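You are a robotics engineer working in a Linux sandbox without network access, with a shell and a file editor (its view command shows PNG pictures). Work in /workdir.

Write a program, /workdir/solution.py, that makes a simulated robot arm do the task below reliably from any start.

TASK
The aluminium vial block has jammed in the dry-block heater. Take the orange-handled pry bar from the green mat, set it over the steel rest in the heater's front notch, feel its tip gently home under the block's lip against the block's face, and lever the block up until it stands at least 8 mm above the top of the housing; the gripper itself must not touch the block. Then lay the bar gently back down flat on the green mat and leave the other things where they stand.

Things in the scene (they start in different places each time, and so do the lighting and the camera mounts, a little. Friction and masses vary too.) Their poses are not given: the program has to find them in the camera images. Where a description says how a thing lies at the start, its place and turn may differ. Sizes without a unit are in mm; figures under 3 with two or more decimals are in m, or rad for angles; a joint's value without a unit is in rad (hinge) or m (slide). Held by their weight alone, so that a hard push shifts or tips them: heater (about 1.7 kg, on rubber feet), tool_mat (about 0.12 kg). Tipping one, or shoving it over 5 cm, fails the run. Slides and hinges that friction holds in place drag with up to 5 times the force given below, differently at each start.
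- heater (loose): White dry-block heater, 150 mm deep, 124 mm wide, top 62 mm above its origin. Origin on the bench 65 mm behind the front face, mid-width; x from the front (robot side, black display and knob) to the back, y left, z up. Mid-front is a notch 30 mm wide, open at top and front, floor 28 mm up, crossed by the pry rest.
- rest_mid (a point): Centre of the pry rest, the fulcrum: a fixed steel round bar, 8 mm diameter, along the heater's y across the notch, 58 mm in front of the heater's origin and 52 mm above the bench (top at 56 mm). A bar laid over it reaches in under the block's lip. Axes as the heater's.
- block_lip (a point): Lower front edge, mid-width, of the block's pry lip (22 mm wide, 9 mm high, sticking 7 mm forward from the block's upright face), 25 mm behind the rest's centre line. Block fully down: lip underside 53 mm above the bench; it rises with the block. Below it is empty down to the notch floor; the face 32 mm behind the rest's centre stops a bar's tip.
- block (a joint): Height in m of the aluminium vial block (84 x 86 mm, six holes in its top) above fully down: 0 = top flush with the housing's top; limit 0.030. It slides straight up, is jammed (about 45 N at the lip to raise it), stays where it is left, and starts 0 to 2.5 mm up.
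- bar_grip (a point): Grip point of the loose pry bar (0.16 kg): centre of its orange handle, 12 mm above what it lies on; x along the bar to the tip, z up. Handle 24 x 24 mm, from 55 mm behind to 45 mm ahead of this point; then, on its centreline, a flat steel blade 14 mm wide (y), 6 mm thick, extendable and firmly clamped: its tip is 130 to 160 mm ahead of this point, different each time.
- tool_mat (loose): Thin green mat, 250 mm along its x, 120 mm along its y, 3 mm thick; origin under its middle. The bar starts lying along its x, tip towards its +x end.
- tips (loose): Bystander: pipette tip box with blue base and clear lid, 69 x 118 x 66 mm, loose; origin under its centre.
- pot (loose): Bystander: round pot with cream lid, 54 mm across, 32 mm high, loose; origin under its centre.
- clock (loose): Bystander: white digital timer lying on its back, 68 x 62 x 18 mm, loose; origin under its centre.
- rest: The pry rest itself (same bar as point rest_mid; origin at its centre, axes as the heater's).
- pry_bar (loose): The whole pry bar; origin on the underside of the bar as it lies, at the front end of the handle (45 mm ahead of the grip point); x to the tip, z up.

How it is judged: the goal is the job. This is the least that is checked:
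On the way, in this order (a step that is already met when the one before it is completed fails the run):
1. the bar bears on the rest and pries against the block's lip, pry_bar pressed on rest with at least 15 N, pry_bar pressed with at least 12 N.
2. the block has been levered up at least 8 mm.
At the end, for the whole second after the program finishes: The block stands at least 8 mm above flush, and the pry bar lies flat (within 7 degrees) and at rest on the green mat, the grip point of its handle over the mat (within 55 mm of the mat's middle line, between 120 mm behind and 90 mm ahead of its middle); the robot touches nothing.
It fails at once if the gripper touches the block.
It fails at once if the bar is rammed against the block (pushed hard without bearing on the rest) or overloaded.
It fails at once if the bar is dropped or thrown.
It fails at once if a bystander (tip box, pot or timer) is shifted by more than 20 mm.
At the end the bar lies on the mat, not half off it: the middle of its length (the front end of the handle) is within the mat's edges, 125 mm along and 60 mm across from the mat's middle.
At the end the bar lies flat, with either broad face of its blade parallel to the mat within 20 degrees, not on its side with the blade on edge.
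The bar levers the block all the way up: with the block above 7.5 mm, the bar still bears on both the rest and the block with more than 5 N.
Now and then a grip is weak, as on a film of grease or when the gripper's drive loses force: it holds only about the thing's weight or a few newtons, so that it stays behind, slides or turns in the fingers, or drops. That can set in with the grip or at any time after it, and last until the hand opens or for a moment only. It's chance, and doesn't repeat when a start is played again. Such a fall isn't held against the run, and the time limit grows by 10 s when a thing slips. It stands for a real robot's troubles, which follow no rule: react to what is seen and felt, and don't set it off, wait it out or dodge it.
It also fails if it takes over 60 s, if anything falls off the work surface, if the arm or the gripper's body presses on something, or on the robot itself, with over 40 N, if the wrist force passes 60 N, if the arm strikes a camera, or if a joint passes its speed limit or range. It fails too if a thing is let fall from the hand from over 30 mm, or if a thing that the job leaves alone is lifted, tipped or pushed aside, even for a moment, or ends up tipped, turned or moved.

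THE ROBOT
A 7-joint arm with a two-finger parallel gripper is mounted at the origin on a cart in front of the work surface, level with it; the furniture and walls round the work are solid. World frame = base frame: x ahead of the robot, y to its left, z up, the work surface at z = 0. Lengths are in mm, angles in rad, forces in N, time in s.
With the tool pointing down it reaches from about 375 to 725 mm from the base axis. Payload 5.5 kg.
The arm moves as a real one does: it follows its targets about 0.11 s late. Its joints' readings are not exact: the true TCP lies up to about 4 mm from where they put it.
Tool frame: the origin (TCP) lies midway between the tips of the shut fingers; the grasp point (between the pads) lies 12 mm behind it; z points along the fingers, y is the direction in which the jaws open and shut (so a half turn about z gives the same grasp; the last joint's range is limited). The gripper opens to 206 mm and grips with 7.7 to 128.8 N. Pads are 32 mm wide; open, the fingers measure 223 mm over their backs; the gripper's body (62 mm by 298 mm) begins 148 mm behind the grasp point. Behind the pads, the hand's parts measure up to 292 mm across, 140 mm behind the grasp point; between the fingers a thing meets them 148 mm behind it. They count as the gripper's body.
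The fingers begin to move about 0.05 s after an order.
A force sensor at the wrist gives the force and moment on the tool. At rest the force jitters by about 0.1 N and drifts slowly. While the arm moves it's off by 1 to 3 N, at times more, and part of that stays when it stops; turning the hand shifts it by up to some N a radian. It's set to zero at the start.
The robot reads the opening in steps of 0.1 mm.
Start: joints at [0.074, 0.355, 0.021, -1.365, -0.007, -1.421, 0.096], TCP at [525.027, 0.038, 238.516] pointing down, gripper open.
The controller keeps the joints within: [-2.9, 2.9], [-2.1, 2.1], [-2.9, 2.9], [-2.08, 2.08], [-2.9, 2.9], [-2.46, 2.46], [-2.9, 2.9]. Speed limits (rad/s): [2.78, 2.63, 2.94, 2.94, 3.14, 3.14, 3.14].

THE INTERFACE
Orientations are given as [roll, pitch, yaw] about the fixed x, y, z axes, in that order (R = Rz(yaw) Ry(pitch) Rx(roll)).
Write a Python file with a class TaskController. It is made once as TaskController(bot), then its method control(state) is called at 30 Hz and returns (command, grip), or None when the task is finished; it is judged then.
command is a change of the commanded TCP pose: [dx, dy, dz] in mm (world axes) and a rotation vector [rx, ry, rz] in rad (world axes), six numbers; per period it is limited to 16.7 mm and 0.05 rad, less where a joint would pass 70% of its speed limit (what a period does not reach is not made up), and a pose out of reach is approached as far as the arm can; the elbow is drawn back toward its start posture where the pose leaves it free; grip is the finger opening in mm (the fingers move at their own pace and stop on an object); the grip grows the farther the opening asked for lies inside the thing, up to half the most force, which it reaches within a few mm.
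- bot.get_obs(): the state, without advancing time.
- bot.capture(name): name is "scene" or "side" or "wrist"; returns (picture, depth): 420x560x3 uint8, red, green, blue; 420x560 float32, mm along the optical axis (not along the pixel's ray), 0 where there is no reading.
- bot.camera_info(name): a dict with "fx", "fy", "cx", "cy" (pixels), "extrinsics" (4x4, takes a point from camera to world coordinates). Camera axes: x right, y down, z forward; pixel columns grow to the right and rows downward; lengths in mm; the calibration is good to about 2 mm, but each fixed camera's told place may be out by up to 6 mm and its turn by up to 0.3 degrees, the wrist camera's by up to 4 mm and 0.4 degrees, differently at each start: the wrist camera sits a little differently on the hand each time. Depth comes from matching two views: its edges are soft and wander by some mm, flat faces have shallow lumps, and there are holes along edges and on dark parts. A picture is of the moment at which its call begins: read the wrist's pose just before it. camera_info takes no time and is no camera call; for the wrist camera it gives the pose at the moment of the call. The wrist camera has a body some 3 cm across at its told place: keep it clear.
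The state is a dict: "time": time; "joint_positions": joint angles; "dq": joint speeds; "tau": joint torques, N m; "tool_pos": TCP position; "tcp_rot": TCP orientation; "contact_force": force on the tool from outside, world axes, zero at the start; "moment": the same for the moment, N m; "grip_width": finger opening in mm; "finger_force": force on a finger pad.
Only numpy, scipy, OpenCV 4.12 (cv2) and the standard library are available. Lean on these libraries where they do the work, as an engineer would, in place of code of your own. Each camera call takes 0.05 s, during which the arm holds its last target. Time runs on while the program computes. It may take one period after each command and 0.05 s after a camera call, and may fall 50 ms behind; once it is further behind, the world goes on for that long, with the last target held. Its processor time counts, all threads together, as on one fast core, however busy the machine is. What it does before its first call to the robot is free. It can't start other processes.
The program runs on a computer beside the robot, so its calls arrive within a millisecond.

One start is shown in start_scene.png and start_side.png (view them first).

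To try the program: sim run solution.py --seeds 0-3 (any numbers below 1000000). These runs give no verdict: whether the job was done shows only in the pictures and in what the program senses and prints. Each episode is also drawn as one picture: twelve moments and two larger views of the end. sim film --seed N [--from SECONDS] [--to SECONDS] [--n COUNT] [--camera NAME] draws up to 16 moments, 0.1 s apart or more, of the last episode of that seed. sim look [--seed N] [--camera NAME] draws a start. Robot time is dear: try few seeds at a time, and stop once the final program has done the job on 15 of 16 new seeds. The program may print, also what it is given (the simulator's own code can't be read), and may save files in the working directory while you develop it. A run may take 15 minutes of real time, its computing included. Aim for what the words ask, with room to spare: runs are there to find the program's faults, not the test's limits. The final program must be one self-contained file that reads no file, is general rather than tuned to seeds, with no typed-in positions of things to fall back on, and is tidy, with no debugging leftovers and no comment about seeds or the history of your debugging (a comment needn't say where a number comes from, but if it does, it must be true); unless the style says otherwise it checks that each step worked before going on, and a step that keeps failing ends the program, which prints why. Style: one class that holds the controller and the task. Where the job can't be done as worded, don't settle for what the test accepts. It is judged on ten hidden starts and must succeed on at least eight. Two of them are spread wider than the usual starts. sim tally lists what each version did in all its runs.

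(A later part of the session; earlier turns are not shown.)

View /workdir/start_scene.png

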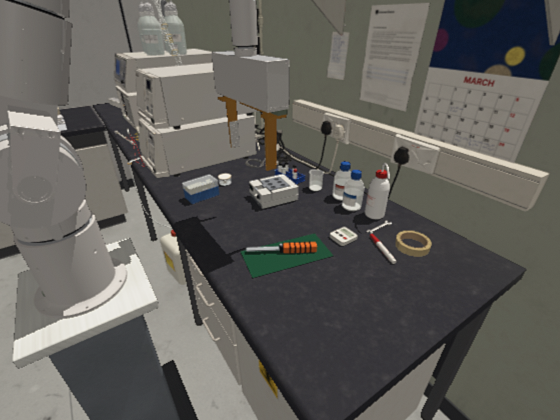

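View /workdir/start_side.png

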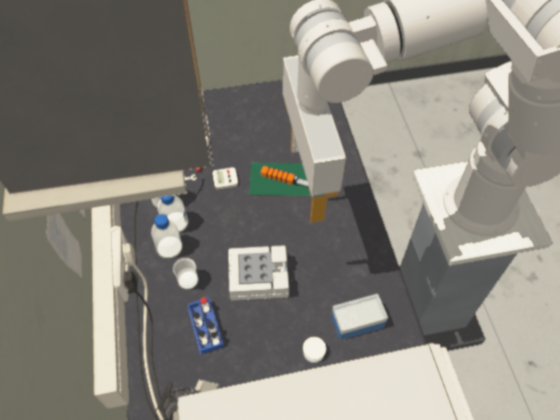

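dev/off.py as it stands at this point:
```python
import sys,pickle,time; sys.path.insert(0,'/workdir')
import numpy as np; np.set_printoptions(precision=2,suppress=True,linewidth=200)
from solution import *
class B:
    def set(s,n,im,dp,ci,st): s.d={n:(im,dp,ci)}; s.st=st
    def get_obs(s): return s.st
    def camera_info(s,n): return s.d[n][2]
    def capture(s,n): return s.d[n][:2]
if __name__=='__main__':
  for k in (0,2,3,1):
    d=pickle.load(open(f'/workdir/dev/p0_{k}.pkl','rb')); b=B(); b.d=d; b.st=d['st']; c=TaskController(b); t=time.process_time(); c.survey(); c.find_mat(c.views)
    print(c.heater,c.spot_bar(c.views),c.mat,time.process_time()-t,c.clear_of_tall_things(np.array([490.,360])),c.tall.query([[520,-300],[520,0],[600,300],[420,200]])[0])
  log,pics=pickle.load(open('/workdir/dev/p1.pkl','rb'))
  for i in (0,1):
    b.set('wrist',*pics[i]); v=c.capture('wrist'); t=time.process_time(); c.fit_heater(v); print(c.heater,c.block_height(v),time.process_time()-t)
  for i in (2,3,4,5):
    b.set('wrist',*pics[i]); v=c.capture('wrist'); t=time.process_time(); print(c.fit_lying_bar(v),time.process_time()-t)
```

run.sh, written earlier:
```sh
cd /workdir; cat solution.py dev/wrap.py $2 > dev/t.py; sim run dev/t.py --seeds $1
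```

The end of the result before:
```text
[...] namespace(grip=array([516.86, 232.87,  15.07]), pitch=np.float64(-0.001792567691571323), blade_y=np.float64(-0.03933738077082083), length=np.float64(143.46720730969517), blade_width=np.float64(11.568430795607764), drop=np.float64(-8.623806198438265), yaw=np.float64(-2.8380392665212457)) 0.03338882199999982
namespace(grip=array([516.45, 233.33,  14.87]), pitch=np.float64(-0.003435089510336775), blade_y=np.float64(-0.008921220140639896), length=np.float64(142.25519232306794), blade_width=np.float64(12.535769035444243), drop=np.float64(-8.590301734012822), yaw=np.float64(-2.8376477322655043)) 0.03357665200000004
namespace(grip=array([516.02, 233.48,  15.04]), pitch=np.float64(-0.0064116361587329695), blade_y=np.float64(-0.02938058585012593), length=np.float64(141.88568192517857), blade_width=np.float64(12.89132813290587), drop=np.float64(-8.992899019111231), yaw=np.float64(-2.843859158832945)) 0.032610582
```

```bash
cd /workdir; bash dev/run.sh 2
```

```text
seed 2: ran (38.03 s, 0.24 s of it while the program computed)
  peaks (forces smoothed over 0.04 s; joint_speed as a share of its limit): {'wrist_N': 12.34, 'joint_speed': 0.55}
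  printed:
      1.7 s  heater namespace(origin=array([ 577.3 , -117.27,    0.08]), yaw=np.float64(-0.6665025575354656), misfit=np.float64(0.07518796992481203)) block 2.1
      5.7 s  bar namespace(grip=array([516.5 , 233.7 ,  15.17]), pitch=np.float64(-0.004767609312173571), blade_y=np.float64(-0.027946115201269883), length=np.float64(142.9140465377564), blade_width=np.float64(13.099390155745024), drop=np.float64(-8.83175152717692), yaw=np.float64(-2.8405166499675074))
      5.7 s  grasp [527.96 237.26   9.86   3.44   0.2    0.  ] mat namespace(centre=array([500., 215.]), yaw=np.float64(0.24434609527920614))
      9.3 s  held namespace(grip=array([ 9.98, -0.17,  7.44]), pitch=np.float64(-0.20358209433704677), blade_y=np.float64(-0.16729944763023497), length=np.float64(135.2499531357366), blade_width=np.float64(12.836281778522276), drop=np.float64(-8.590535878021658)) 23.754 64.26669359207153
     13.8 s  held namespace(grip=array([ 9.97, -0.18,  7.45]), pitch=np.float64(-0.20410149279783618), blade_y=np.float64(-0.18271705457216303), length=np.float64(135.25560929873186), blade_width=np.float64(11.858983240969557), drop=np.float64(-8.705229802631646)) 23.754 64.26700472831726
     15.0 s  down
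     16.1 s  rest 1.2
     20.0 s  face 35.3 1.1
     21.1 s  lever
     26.9 s  levered -7.1 -2.2
     27.2 s  held namespace(grip=array([ 9.19, -0.92,  7.23]), pitch=np.float64(-0.20127413924129578), blade_y=np.float64(-0.9213519718440502), length=np.float64(136.07918223957967), blade_width=np.float64(12.893912994255164), drop=np.float64(-8.785513026984487)) 23.754 64.3956470489502
     29.9 s  block 8.5
     30.0 s  held namespace(grip=array([10.45, -0.92,  7.46]), pitch=np.float64(-0.18726229081019885), blade_y=np.float64(-0.9181862157236811), length=np.float64(134.86882468409092), blade_width=np.float64(11.858297864850096), drop=np.float64(-8.592570243316072)) 23.754 64.39984202384949
     30.0 s  heater namespace(origin=array([ 582.01, -119.68,   -0.47]), yaw=np.float64(-0.6731251749033872), misfit=np.float64(0.10485870104115022))
     34.7 s  mat 0.0
     36.7 s  bar namespace(grip=array([456.91, 204.53,  15.91]), pitch=np.float64(0.007520503128328526), blade_y=np.float64(-0.009676040052165824), length=np.float64(143.15478731676865), blade_width=np.float64(13.161798234386668), drop=np.float64(-8.83333028907405), yaw=np.float64(0.24351171389897797))
    log 21452_208
seed 2 drawn, picture: /workdir/pics/film_6_2.png
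1 run
```

View /workdir/pics/film_6_2.png

```bash
cd /workdir; cat > dev/tr.py <<'E'
import sys; sys.path.insert(0,'/workdir/dev')
from off import *
log,pics,msg=pickle.load(open(f'/workdir/dev/logs/{sys.argv[1]}.pkl','rb'))
b=B(); b.st=log[0][0]; c=TaskController(b); t0,t1,k=float(sys.argv[2]),float(sys.argv[3]),int(sys.argv[4])
for st,pose,zero,g,hp in log[::k]:
    if t0<=st['time']<=t1:
        c.state=st;c.pose=pose;c.zero=zero; w=c.raw_wrench()-zero; B_=c.rotation([0,0,0,pose[3],pose[4]+hp,0]).inv(); e=c.measured_pose()-pose
        print('%.2f th %5.1f'%(st['time'],(pose[4]+hp)/DEG),'F',B_.apply(w[:3]).round(1),'Ms',B_.apply(w[3:]).round(0),'err',B_.apply(e[:3]),round(e[4]/DEG,2),'z %.1f'%pose[2],st['grip_width'],round(st['finger_force'],1))
E
python3 dev/tr.py 21452_208 14.8 28.5 4
```

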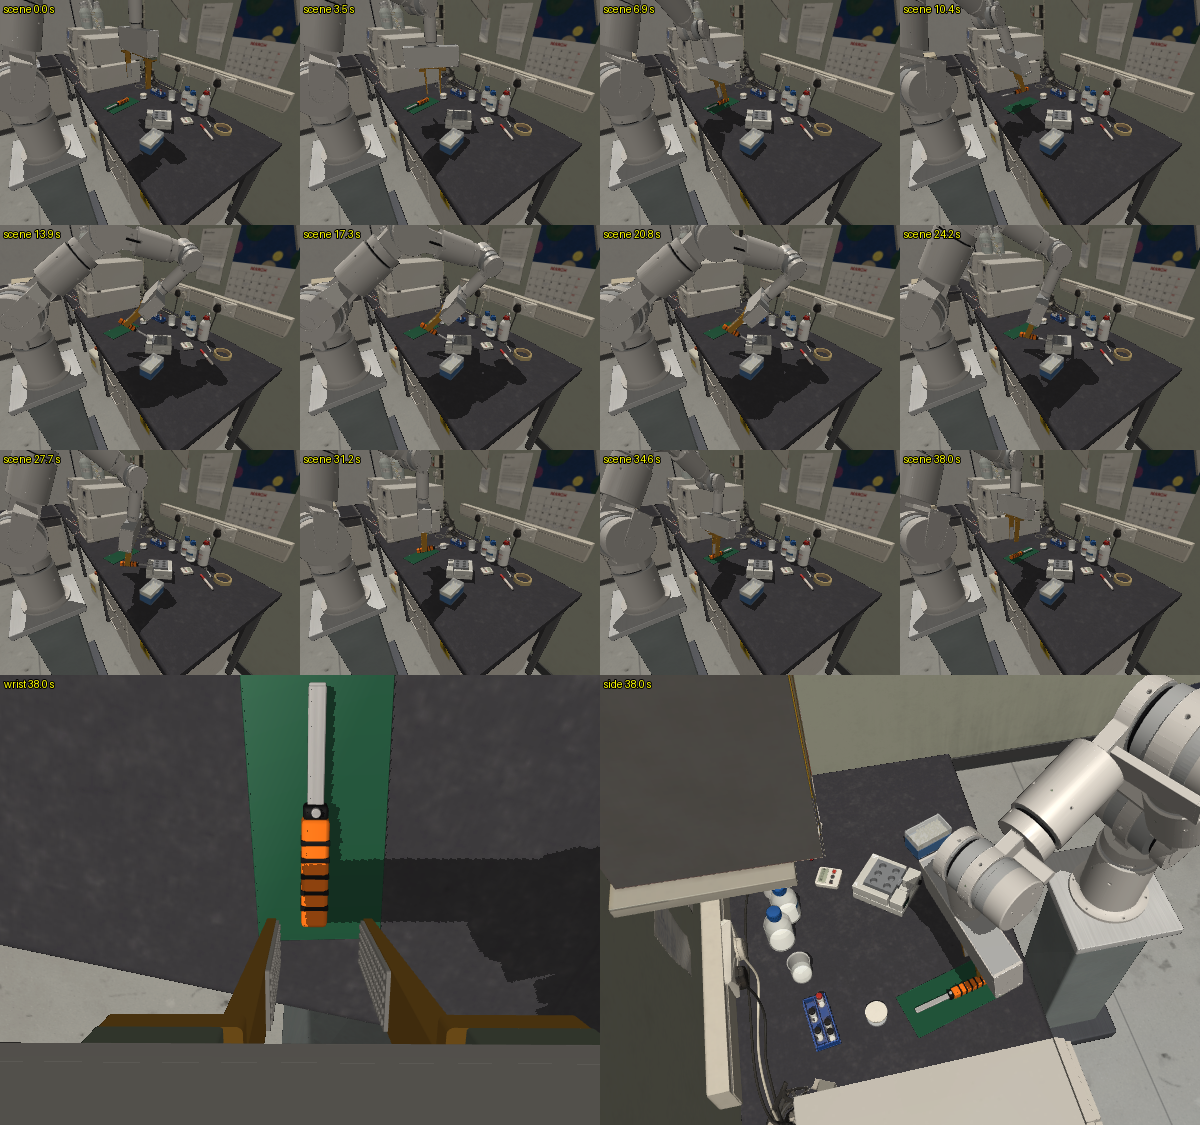

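```text
14.86 th  33.0 F [ 1.  -0.1 -1.7] Ms [  17. -309.    4.] err [0.14 0.17 0.23] -0.02 z 139.0 23.754 64.3
14.99 th  33.0 F [ 1.  -0.3 -1.7] Ms [  21. -306.    8.] err [0.07 0.23 0.56] -0.06 z 139.0 23.754 64.3
15.12 th  33.0 F [-0.1  0.1  0.2] Ms [ 2.  5. -7.] err [-0.21  0.26  1.07] -0.07 z 138.2 23.754 64.3
15.26 th  33.0 F [-0.2 -0.1 -0.3] Ms [ 3. -1.  3.] err [-0.25  0.23  1.  ] -0.06 z 137.4 23.754 64.3
15.39 th  33.0 F [-0.  -0.1  0.1] Ms [ -1. -10.   4.] err [-0.28  0.19  0.93] -0.05 z 136.6 23.754 64.3
15.53 th  33.0 F [ 0.1 -0.2  0.1] Ms [  1.  -5. -11.] err [-0.26  0.22  0.98] -0.05 z 135.8 23.754 64.3
15.66 th  33.0 F [0.  0.2 0.1] Ms [-4. -6. -7.] err [-0.25  0.23  1.01] -0.06 z 135.0 23.754 64.3
15.79 th  33.0 F [-0.2  0.   0.3] Ms [-3.  3. -2.] err [-0.26  0.22  1.01] -0.06 z 134.2 23.754 64.3
15.93 th  33.0 F [-0.2  0.3  0.8] Ms [ -3. -17.  -7.] err [-0.26  0.22  1.01] -0.06 z 133.4 23.754 64.3
16.06 th  33.0 F [-0.6  0.2  2.3] Ms [ -2. -70.  -2.] err [-0.22  0.21  1.09] -0.07 z 132.6 23.754 64.3
16.19 th  33.0 F [-0.7  0.1  4. ] Ms [  -3. -108.    2.] err [0.03 0.21 0.87] -0.08 z 132.2 23.754 64.3
16.32 th  33.0 F [-0.9  0.2  4.9] Ms [  16. -122.    8.] err [0.1  0.2  0.64] -0.07 z 132.2 23.754 64.3
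16.46 th  33.0 F [-0.9 -0.   4.6] Ms [ -14. -115.   -1.] err [0.11 0.22 0.67] -0.07 z 132.2 23.754 64.3
16.59 th  33.0 F [-0.7  0.   5. ] Ms [ -11. -159.   -2.] err [0.1  0.22 0.62] -0.07 z 132.2 23.754 64.3
16.73 th  33.0 F [-1.2 -0.1  5. ] Ms [ 17. -89.  10.] err [-0.59  0.19  0.5 ] -0.06 z 131.9 23.754 64.3
16.86 th  33.0 F [-0.8 -0.1  4.6] Ms [   6. -123.    5.] err [-0.94  0.14  0.51] -0.07 z 131.5 23.754 64.3
16.99 th  33.0 F [-0.5  0.   3.9] Ms [  21. -106.   11.] err [-1.26  0.09  0.57] -0.09 z 131.0 23.754 64.3
17.12 th  33.0 F [-0.5 -0.   1.9] Ms [-28. -58.   0.] err [-1.42  0.11  0.84] -0.14 z 130.6 23.754 64.3
17.26 th  33.0 F [-0.   0.3  0.2] Ms [ 9.  4. -5.] err [-0.67  0.7   1.64] -0.28 z 129.9 23.754 64.3
17.39 th  33.0 F [-0.5  0.2  1.8] Ms [ 12. -55.   1.] err [-0.04  0.86  1.15] -0.25 z 129.3 23.754 64.3
17.52 th  33.0 F [-0.9 -0.   4.3] Ms [  1. -89.  -3.] err [0.27 0.81 0.55] -0.2 z 128.7 23.754 64.3
17.66 th  33.0 F [-0.9  0.1  4.7] Ms [  97. -112.   29.] err [0.06 0.69 0.48] -0.16 z 128.3 23.754 64.3
17.79 th  33.0 F [-0.8 -0.   4.6] Ms [  41. -100.   10.] err [-0.24  0.49  0.53] -0.12 z 127.9 23.754 64.3
17.93 th  33.0 F [-1.  -0.1  4.7] Ms [ 27. -90.   8.] err [-0.42  0.34  0.48] -0.09 z 127.5 23.754 64.3
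18.06 th  33.0 F [-0.9  0.   4.8] Ms [ 10. -94.   2.] err [-0.51  0.27  0.44] -0.07 z 127.1 23.754 64.3
18.19 th  33.0 F [-0.5  0.1  4.8] Ms [ -4. -79.   2.] err [-0.56  0.24  0.44] -0.06 z 126.7 23.754 64.3
18.32 th  33.0 F [-0.9  0.3  4.5] Ms [ 10. -68.  -1.] err [-0.59  0.23  0.43] -0.06 z 126.3 23.754 64.3
18.46 th  33.0 F [-0.9  0.3  4.1] Ms [  1. -70.   5.] err [-0.6   0.23  0.45] -0.06 z 125.8 23.754 64.3
18.59 th  33.0 F [-0.7  0.1  3.5] Ms [  3. -61.  -3.] err [-0.62  0.23  0.47] -0.06 z 125.4 23.754 64.3
18.73 th  33.0 F [-0.7  0.3  3.8] Ms [ -1. -52.  -4.] err [-0.63  0.23  0.47] -0.06 z 124.9 23.754 64.3
18.86 th  33.0 F [-0.7  0.3  3.5] Ms [ -4. -47.   1.] err [-0.63  0.22  0.48] -0.05 z 124.4 23.754 64.3
18.99 th  33.0 F [-0.6  0.4  3.3] Ms [  7. -49.   5.] err [-0.61  0.23  0.5 ] -0.06 z 123.9 23.754 64.3
19.12 th  33.0 F [-0.6  0.   3.6] Ms [  2. -43.  -0.] err [-0.63  0.22  0.51] -0.06 z 123.4 23.754 64.3
19.26 th  33.0 F [-0.7 -0.2  3.4] Ms [  3. -41.  -2.] err [-0.62  0.21  0.51] -0.06 z 123.0 23.754 64.3
19.39 th  33.0 F [-0.6  0.2  3.1] Ms [  1. -30.   7.] err [-0.62  0.22  0.52] -0.06 z 122.5 23.754 64.3
19.52 th  33.0 F [-0.5  0.1  3.3] Ms [  3. -27.   1.] err [-0.61  0.22  0.52] -0.06 z 122.0 23.754 64.3
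19.66 th  33.0 F [-0.5  0.1  3.4] Ms [  8. -33.  -1.] err [-0.62  0.21  0.52] -0.06 z 121.5 23.754 64.3
19.79 th  33.0 F [-1.8  0.1  3.5] Ms [  7. 295.   8.] err [-0.68  0.21  0.51] -0.05 z 121.0 23.754 64.3
19.93 th  33.0 F [-5.6 -0.   3.8] Ms [  -4. 1304.    3.] err [-1.24  0.14  0.51] 0.02 z 120.5 23.754 64.3
20.06 th  33.0 F [-9.1 -0.2  4.7] Ms [ -67. 2326.  -16.] err [-1.19  0.13  0.52] 0.09 z 120.4 23.754 64.3
20.19 th  33.0 F [-9.8 -0.3  4.8] Ms [-111. 2538.  -29.] err [-1.14  0.14  0.54] 0.1 z 120.4 23.754 64.3
20.32 th  33.0 F [-10.3  -0.5   4.9] Ms [-156. 2727.  -40.] err [-1.05  0.2   0.58] 0.1 z 120.4 23.754 64.3
20.46 th  33.0 F [-11.6  -0.8   4.6] Ms [-250. 3044.  -71.] err [-0.98  0.28  0.61] 0.1 z 120.4 23.754 64.3
20.59 th  33.0 F [-12.   -1.3   4.5] Ms [-366. 3231.  -99.] err [-0.15  0.37  0.66] 0.1 z 120.8 23.754 64.3
20.73 th  33.0 F [-4.6  0.6  5.9] Ms [  44. 1067.   -8.] err [1.48 0.2  0.44] 0.14 z 121.8 23.754 64.3
20.86 th  33.0 F [1.5 0.3 9.3] Ms [  193. -1005.    61.] err [ 0.62 -0.72 -0.39] 0.29 z 122.0 23.754 64.4
20.99 th  33.0 F [0.6 1.2 8.8] Ms [ 381. -683.   93.] err [ 0.48 -0.92 -0.3 ] 0.27 z 122.0 23.754 64.4
21.12 th  33.0 F [1.1 0.6 8.6] Ms [ 176. -838.   39.] err [ 0.47 -0.79 -0.23] 0.27 z 122.0 23.754 64.4
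21.26 th  32.1 F [-1.9 -1.6  8.9] Ms [-532.  -31. -125.] err [0.99 0.12 0.82] 0.98 z 120.6 23.754 64.4
21.39 th  31.1 F [0.7 1.7 8.3] Ms [ 395. -589.   61.] err [0.96 0.41 0.78] 1.09 z 119.3 23.754 64.4
21.52 th  30.2 F [-3.   2.9  4. ] Ms [805. 843. 240.] err [ 1.17 -1.39  1.37] 1.03 z 117.8 23.754 64.4
21.66 th  29.3 F [-2.7  2.4  1.2] Ms [792. 796. 246.] err [ 1.26 -1.9   1.53] 0.8 z 116.1 23.754 64.4
21.79 th  28.3 F [-0.5 -0.8 -1.2] Ms [-125.  372.  -32.] err [ 0.57 -1.46  1.8 ] 0.69 z 114.2 23.754 64.4
21.93 th  27.4 F [-0.6 -0.5 -0.6] Ms [-171.  398.  -50.] err [ 0.26 -0.63  2.  ] 0.64 z 112.3 23.754 64.4
22.06 th  26.5 F [ 0.1 -0.7 -0.5] Ms [-228.  330.  -71.] err [ 0.2  -0.15  2.04] 0.62 z 110.4 23.754 64.4
22.19 th  25.5 F [-1.1 -0.5 -0.7] Ms [-130.  460.  -39.] err [0.12 0.   2.05] 0.62 z 108.5 23.754 64.4
22.32 th  24.6 F [-0.9 -0.5 -0.8] Ms [-125.  507.  -29.] err [0.11 0.16 2.07] 0.62 z 106.5 23.754 64.4
22.46 th  23.7 F [-1.  -0.7 -1.1] Ms [-96. 577. -21.] err [0.09 0.22 2.07] 0.62 z 104.5 23.754 64.4
22.59 th  22.7 F [-0.8 -0.8 -0.8] Ms [-90. 650. -23.] err [0.09 0.24 2.09] 0.62 z 102.5 23.754 64.4
22.73 th  21.8 F [-1.7 -0.3 -0.3] Ms [-95. 665. -27.] err [0.13 0.24 2.09] 0.61 z 100.5 23.754 64.4
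22.86 th  20.9 F [-2.5 -0.5 -0.2] Ms [-109.  878.  -29.] err [0.05 0.22 2.08] 0.62 z 98.5 23.754 64.4
22.99 th  19.9 F [-2.7 -0.9 -0. ] Ms [-116. 1014.  -26.] err [0.06 0.21 2.13] 0.62 z 96.4 23.754 64.4
23.12 th  19.0 F [-3.5 -0.9  1.8] Ms [-146. 1182.  -34.] err [0.06 0.22 2.27] 0.62 z 94.2 23.754 64.4
23.26 th  18.1 F [-3.7 -0.6  2.3] Ms [-162. 1337.  -35.] err [0.04 0.19 2.25] 0.62 z 92.0 23.754 64.4
23.39 th  17.1 F [-5.1 -0.   3.8] Ms [-179. 1541.  -51.] err [0.04 0.19 2.23] 0.62 z 89.8 23.754 64.4
23.52 th  16.2 F [-5.9 -0.9  4.9] Ms [-234. 1679.  -57.] err [0.03 0.18 2.18] 0.62 z 87.7 23.754 64.4
23.66 th  15.3 F [-5.8 -0.7  5.6] Ms [-280. 1831.  -61.] err [0.02 0.18 2.11] 0.63 z 85.6 23.754 64.4
23.79 th  14.3 F [-6.1 -1.   7.3] Ms [-304. 1847.  -69.] err [0.07 0.15 2.1 ] 0.62 z 83.5 23.754 64.4
23.93 th  13.4 F [-5.3 -1.8  7.7] Ms [-334. 1906.  -72.] err [0.12 0.13 2.11] 0.62 z 81.5 23.754 64.4
24.06 th  12.5 F [-4.8 -1.5  8.8] Ms [-434. 1940.  -95.] err [0.17 0.13 2.15] 0.61 z 79.5 23.754 64.4
24.19 th  11.5 F [-4.  -2.1 10.5] Ms [-593. 2042. -126.] err [0.22 0.13 2.16] 0.61 z 77.6 23.754 64.4
24.32 th  10.6 F [-6.1 -2.3  9.9] Ms [-647. 2630. -152.] err [-0.21  0.04  2.13] 0.66 z 75.7 23.754 64.4
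24.46 th   9.7 F [-6.7 -2.9  9.7] Ms [-790. 2908. -186.] err [-0.72 -0.01  2.07] 0.72 z 73.8 23.754 64.4
24.59 th   8.7 F [-6.1 -3.2  9. ] Ms [-1035.  2862.  -204.] err [-0.96  0.12  2.02] 0.75 z 71.9 23.754 64.4
24.73 th   7.8 F [-5.9 -4.7  8.2] Ms [-1282.  2816.  -235.] err [-1.18  0.26  2.03] 0.78 z 69.9 23.754 64.4
24.86 th   6.9 F [-6.1 -5.4  8.6] Ms [-1577.  2771.  -251.] err [-1.5   0.42  2.01] 0.82 z 67.9 23.754 64.4
24.99 th   5.9 F [-6.1 -5.8  8.5] Ms [-1899.  2727.  -274.] err [-1.88  0.64  1.99] 0.87 z 65.9 23.754 64.4
25.12 th   5.0 F [-5.8 -6.3  8.4] Ms [-1941.  2676.  -413.] err [-2.17  1.07  1.97] 0.9 z 63.9 23.754 64.4
25.26 th   4.1 F [-5.2 -6.3  8.1] Ms [-1833.  2690.  -396.] err [-2.27  1.01  1.97] 0.92 z 61.9 23.754 64.4
25.39 th   3.1 F [-5.7 -6.4  8.3] Ms [-1849.  2723.  -395.] err [-2.23  0.97  1.98] 0.91 z 59.9 23.754 64.4
25.52 th   2.2 F [-4.6 -6.7  8.6] Ms [-1883.  2349.  -389.] err [-1.94  0.94  1.96] 0.88 z 57.8 23.754 64.4
25.66 th   1.3 F [-4.5 -6.4  8.7] Ms [-1886.  2424.  -379.] err [-2.    0.9   1.96] 0.89 z 55.8 23.754 64.4
25.79 th   0.3 F [-4.8 -6.6  8.3] Ms [-1886.  2458.  -378.] err [-2.08  0.85  1.94] 0.89 z 53.8 23.754 64.4
25.93 th  -0.6 F [-4.3 -6.3  8. ] Ms [-1885.  2504.  -377.] err [-2.14  0.79  1.96] 0.9 z 51.8 23.754 64.4
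26.06 th  -1.5 F [-5.6 -6.5  8.2] Ms [-1886.  2581.  -376.] err [-2.21  0.74  1.95] 0.91 z 49.8 23.754 64.4
26.19 th  -2.5 F [-4.5 -6.7  8. ] Ms [-1909.  2434.  -366.] err [-2.11  0.69  1.94] 0.9 z 47.8 23.754 64.4
26.32 th  -3.4 F [-5.1 -6.7  8.6] Ms [-1896.  2513.  -363.] err [-2.19  0.64  1.97] 0.9 z 45.7 23.754 64.4
26.46 th  -4.3 F [-4.6 -6.7  8.7] Ms [-1889.  2588.  -356.] err [-2.29  0.59  1.95] 0.91 z 43.7 23.754 64.4
26.59 th  -5.3 F [-3.  -6.8  7.6] Ms [-1959.  2102.  -381.] err [-1.91  0.57  1.95] 0.87 z 41.7 23.754 64.4
26.73 th  -6.2 F [-4.1 -7.   7.9] Ms [-1920.  2255.  -360.] err [-1.98  0.49  1.98] 0.88 z 39.7 23.754 64.4
26.86 th  -7.1 F [-4.1 -6.8  8.6] Ms [-1913.  2356.  -359.] err [-2.14  0.43  1.94] 0.9 z 37.7 23.754 64.4
26.99 th  -7.1 F [-1.7 -5.6  6.2] Ms [-1594.  1262.  -380.] err [-2.88  0.07  0.51] 0.25 z 37.7 23.754 64.4
27.12 th  -7.1 F [-2.3 -3.8  6.6] Ms [-1122.  1817.  -312.] err [-2.74 -0.13  0.52] 0.17 z 37.7 23.754 64.4
27.31 th  -6.7 F [-5.1 -2.2  6.5] Ms [-616. 2618. -208.] err [-2.59 -0.44 -0.06] -0.11 z 38.3 23.754 64.4
27.44 th  -4.7 F [-1.9 -2.1 -0. ] Ms [-421. 1599. -306.] err [-1.34 -0.73 -3.09] -1.96 z 43.6 23.754 64.4
27.57 th  -1.7 F [-4.2 -3.6 -6.7] Ms [-728. 2439. -217.] err [ 0.56 -1.21 -3.34] -2.83 z 51.1 23.754 64.4
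27.71 th  -0.2 F [-2.9 -0.4 -5.6] Ms [-276. 1991. -102.] err [ 3.63  1.09 -0.45] -1.8 z 55.0 23.754 64.4
27.84 th  -0.1 F [ 2.4  0.8 -4.6] Ms [367. 129. 121.] err [5.95 1.57 1.33] -0.87 z 55.2 23.754 64.4
27.98 th  -0.1 F [ 1.5  0.1 -2.2] Ms [  3. 126.  27.] err [3.53 0.64 1.43] -0.54 z 55.2 23.754 64.4
28.11 th  -0.1 F [ 0.6 -0.3 -1. ] Ms [-77. 207. -12.] err [3.8  0.76 1.56] -0.37 z 55.3 23.754 64.4
28.24 th  -0.1 F [3.6 0.8 3.6] Ms [  38. -401.   25.] err [ 7.95 -0.29  0.16] -0.04 z 55.4 23.754 64.4
28.38 th  -0.1 F [3.4 0.1 8.4] Ms [  -40. -1073.    -4.] err [ 5.06 -1.07 -1.78] 0.39 z 55.6 23.754 64.4
```

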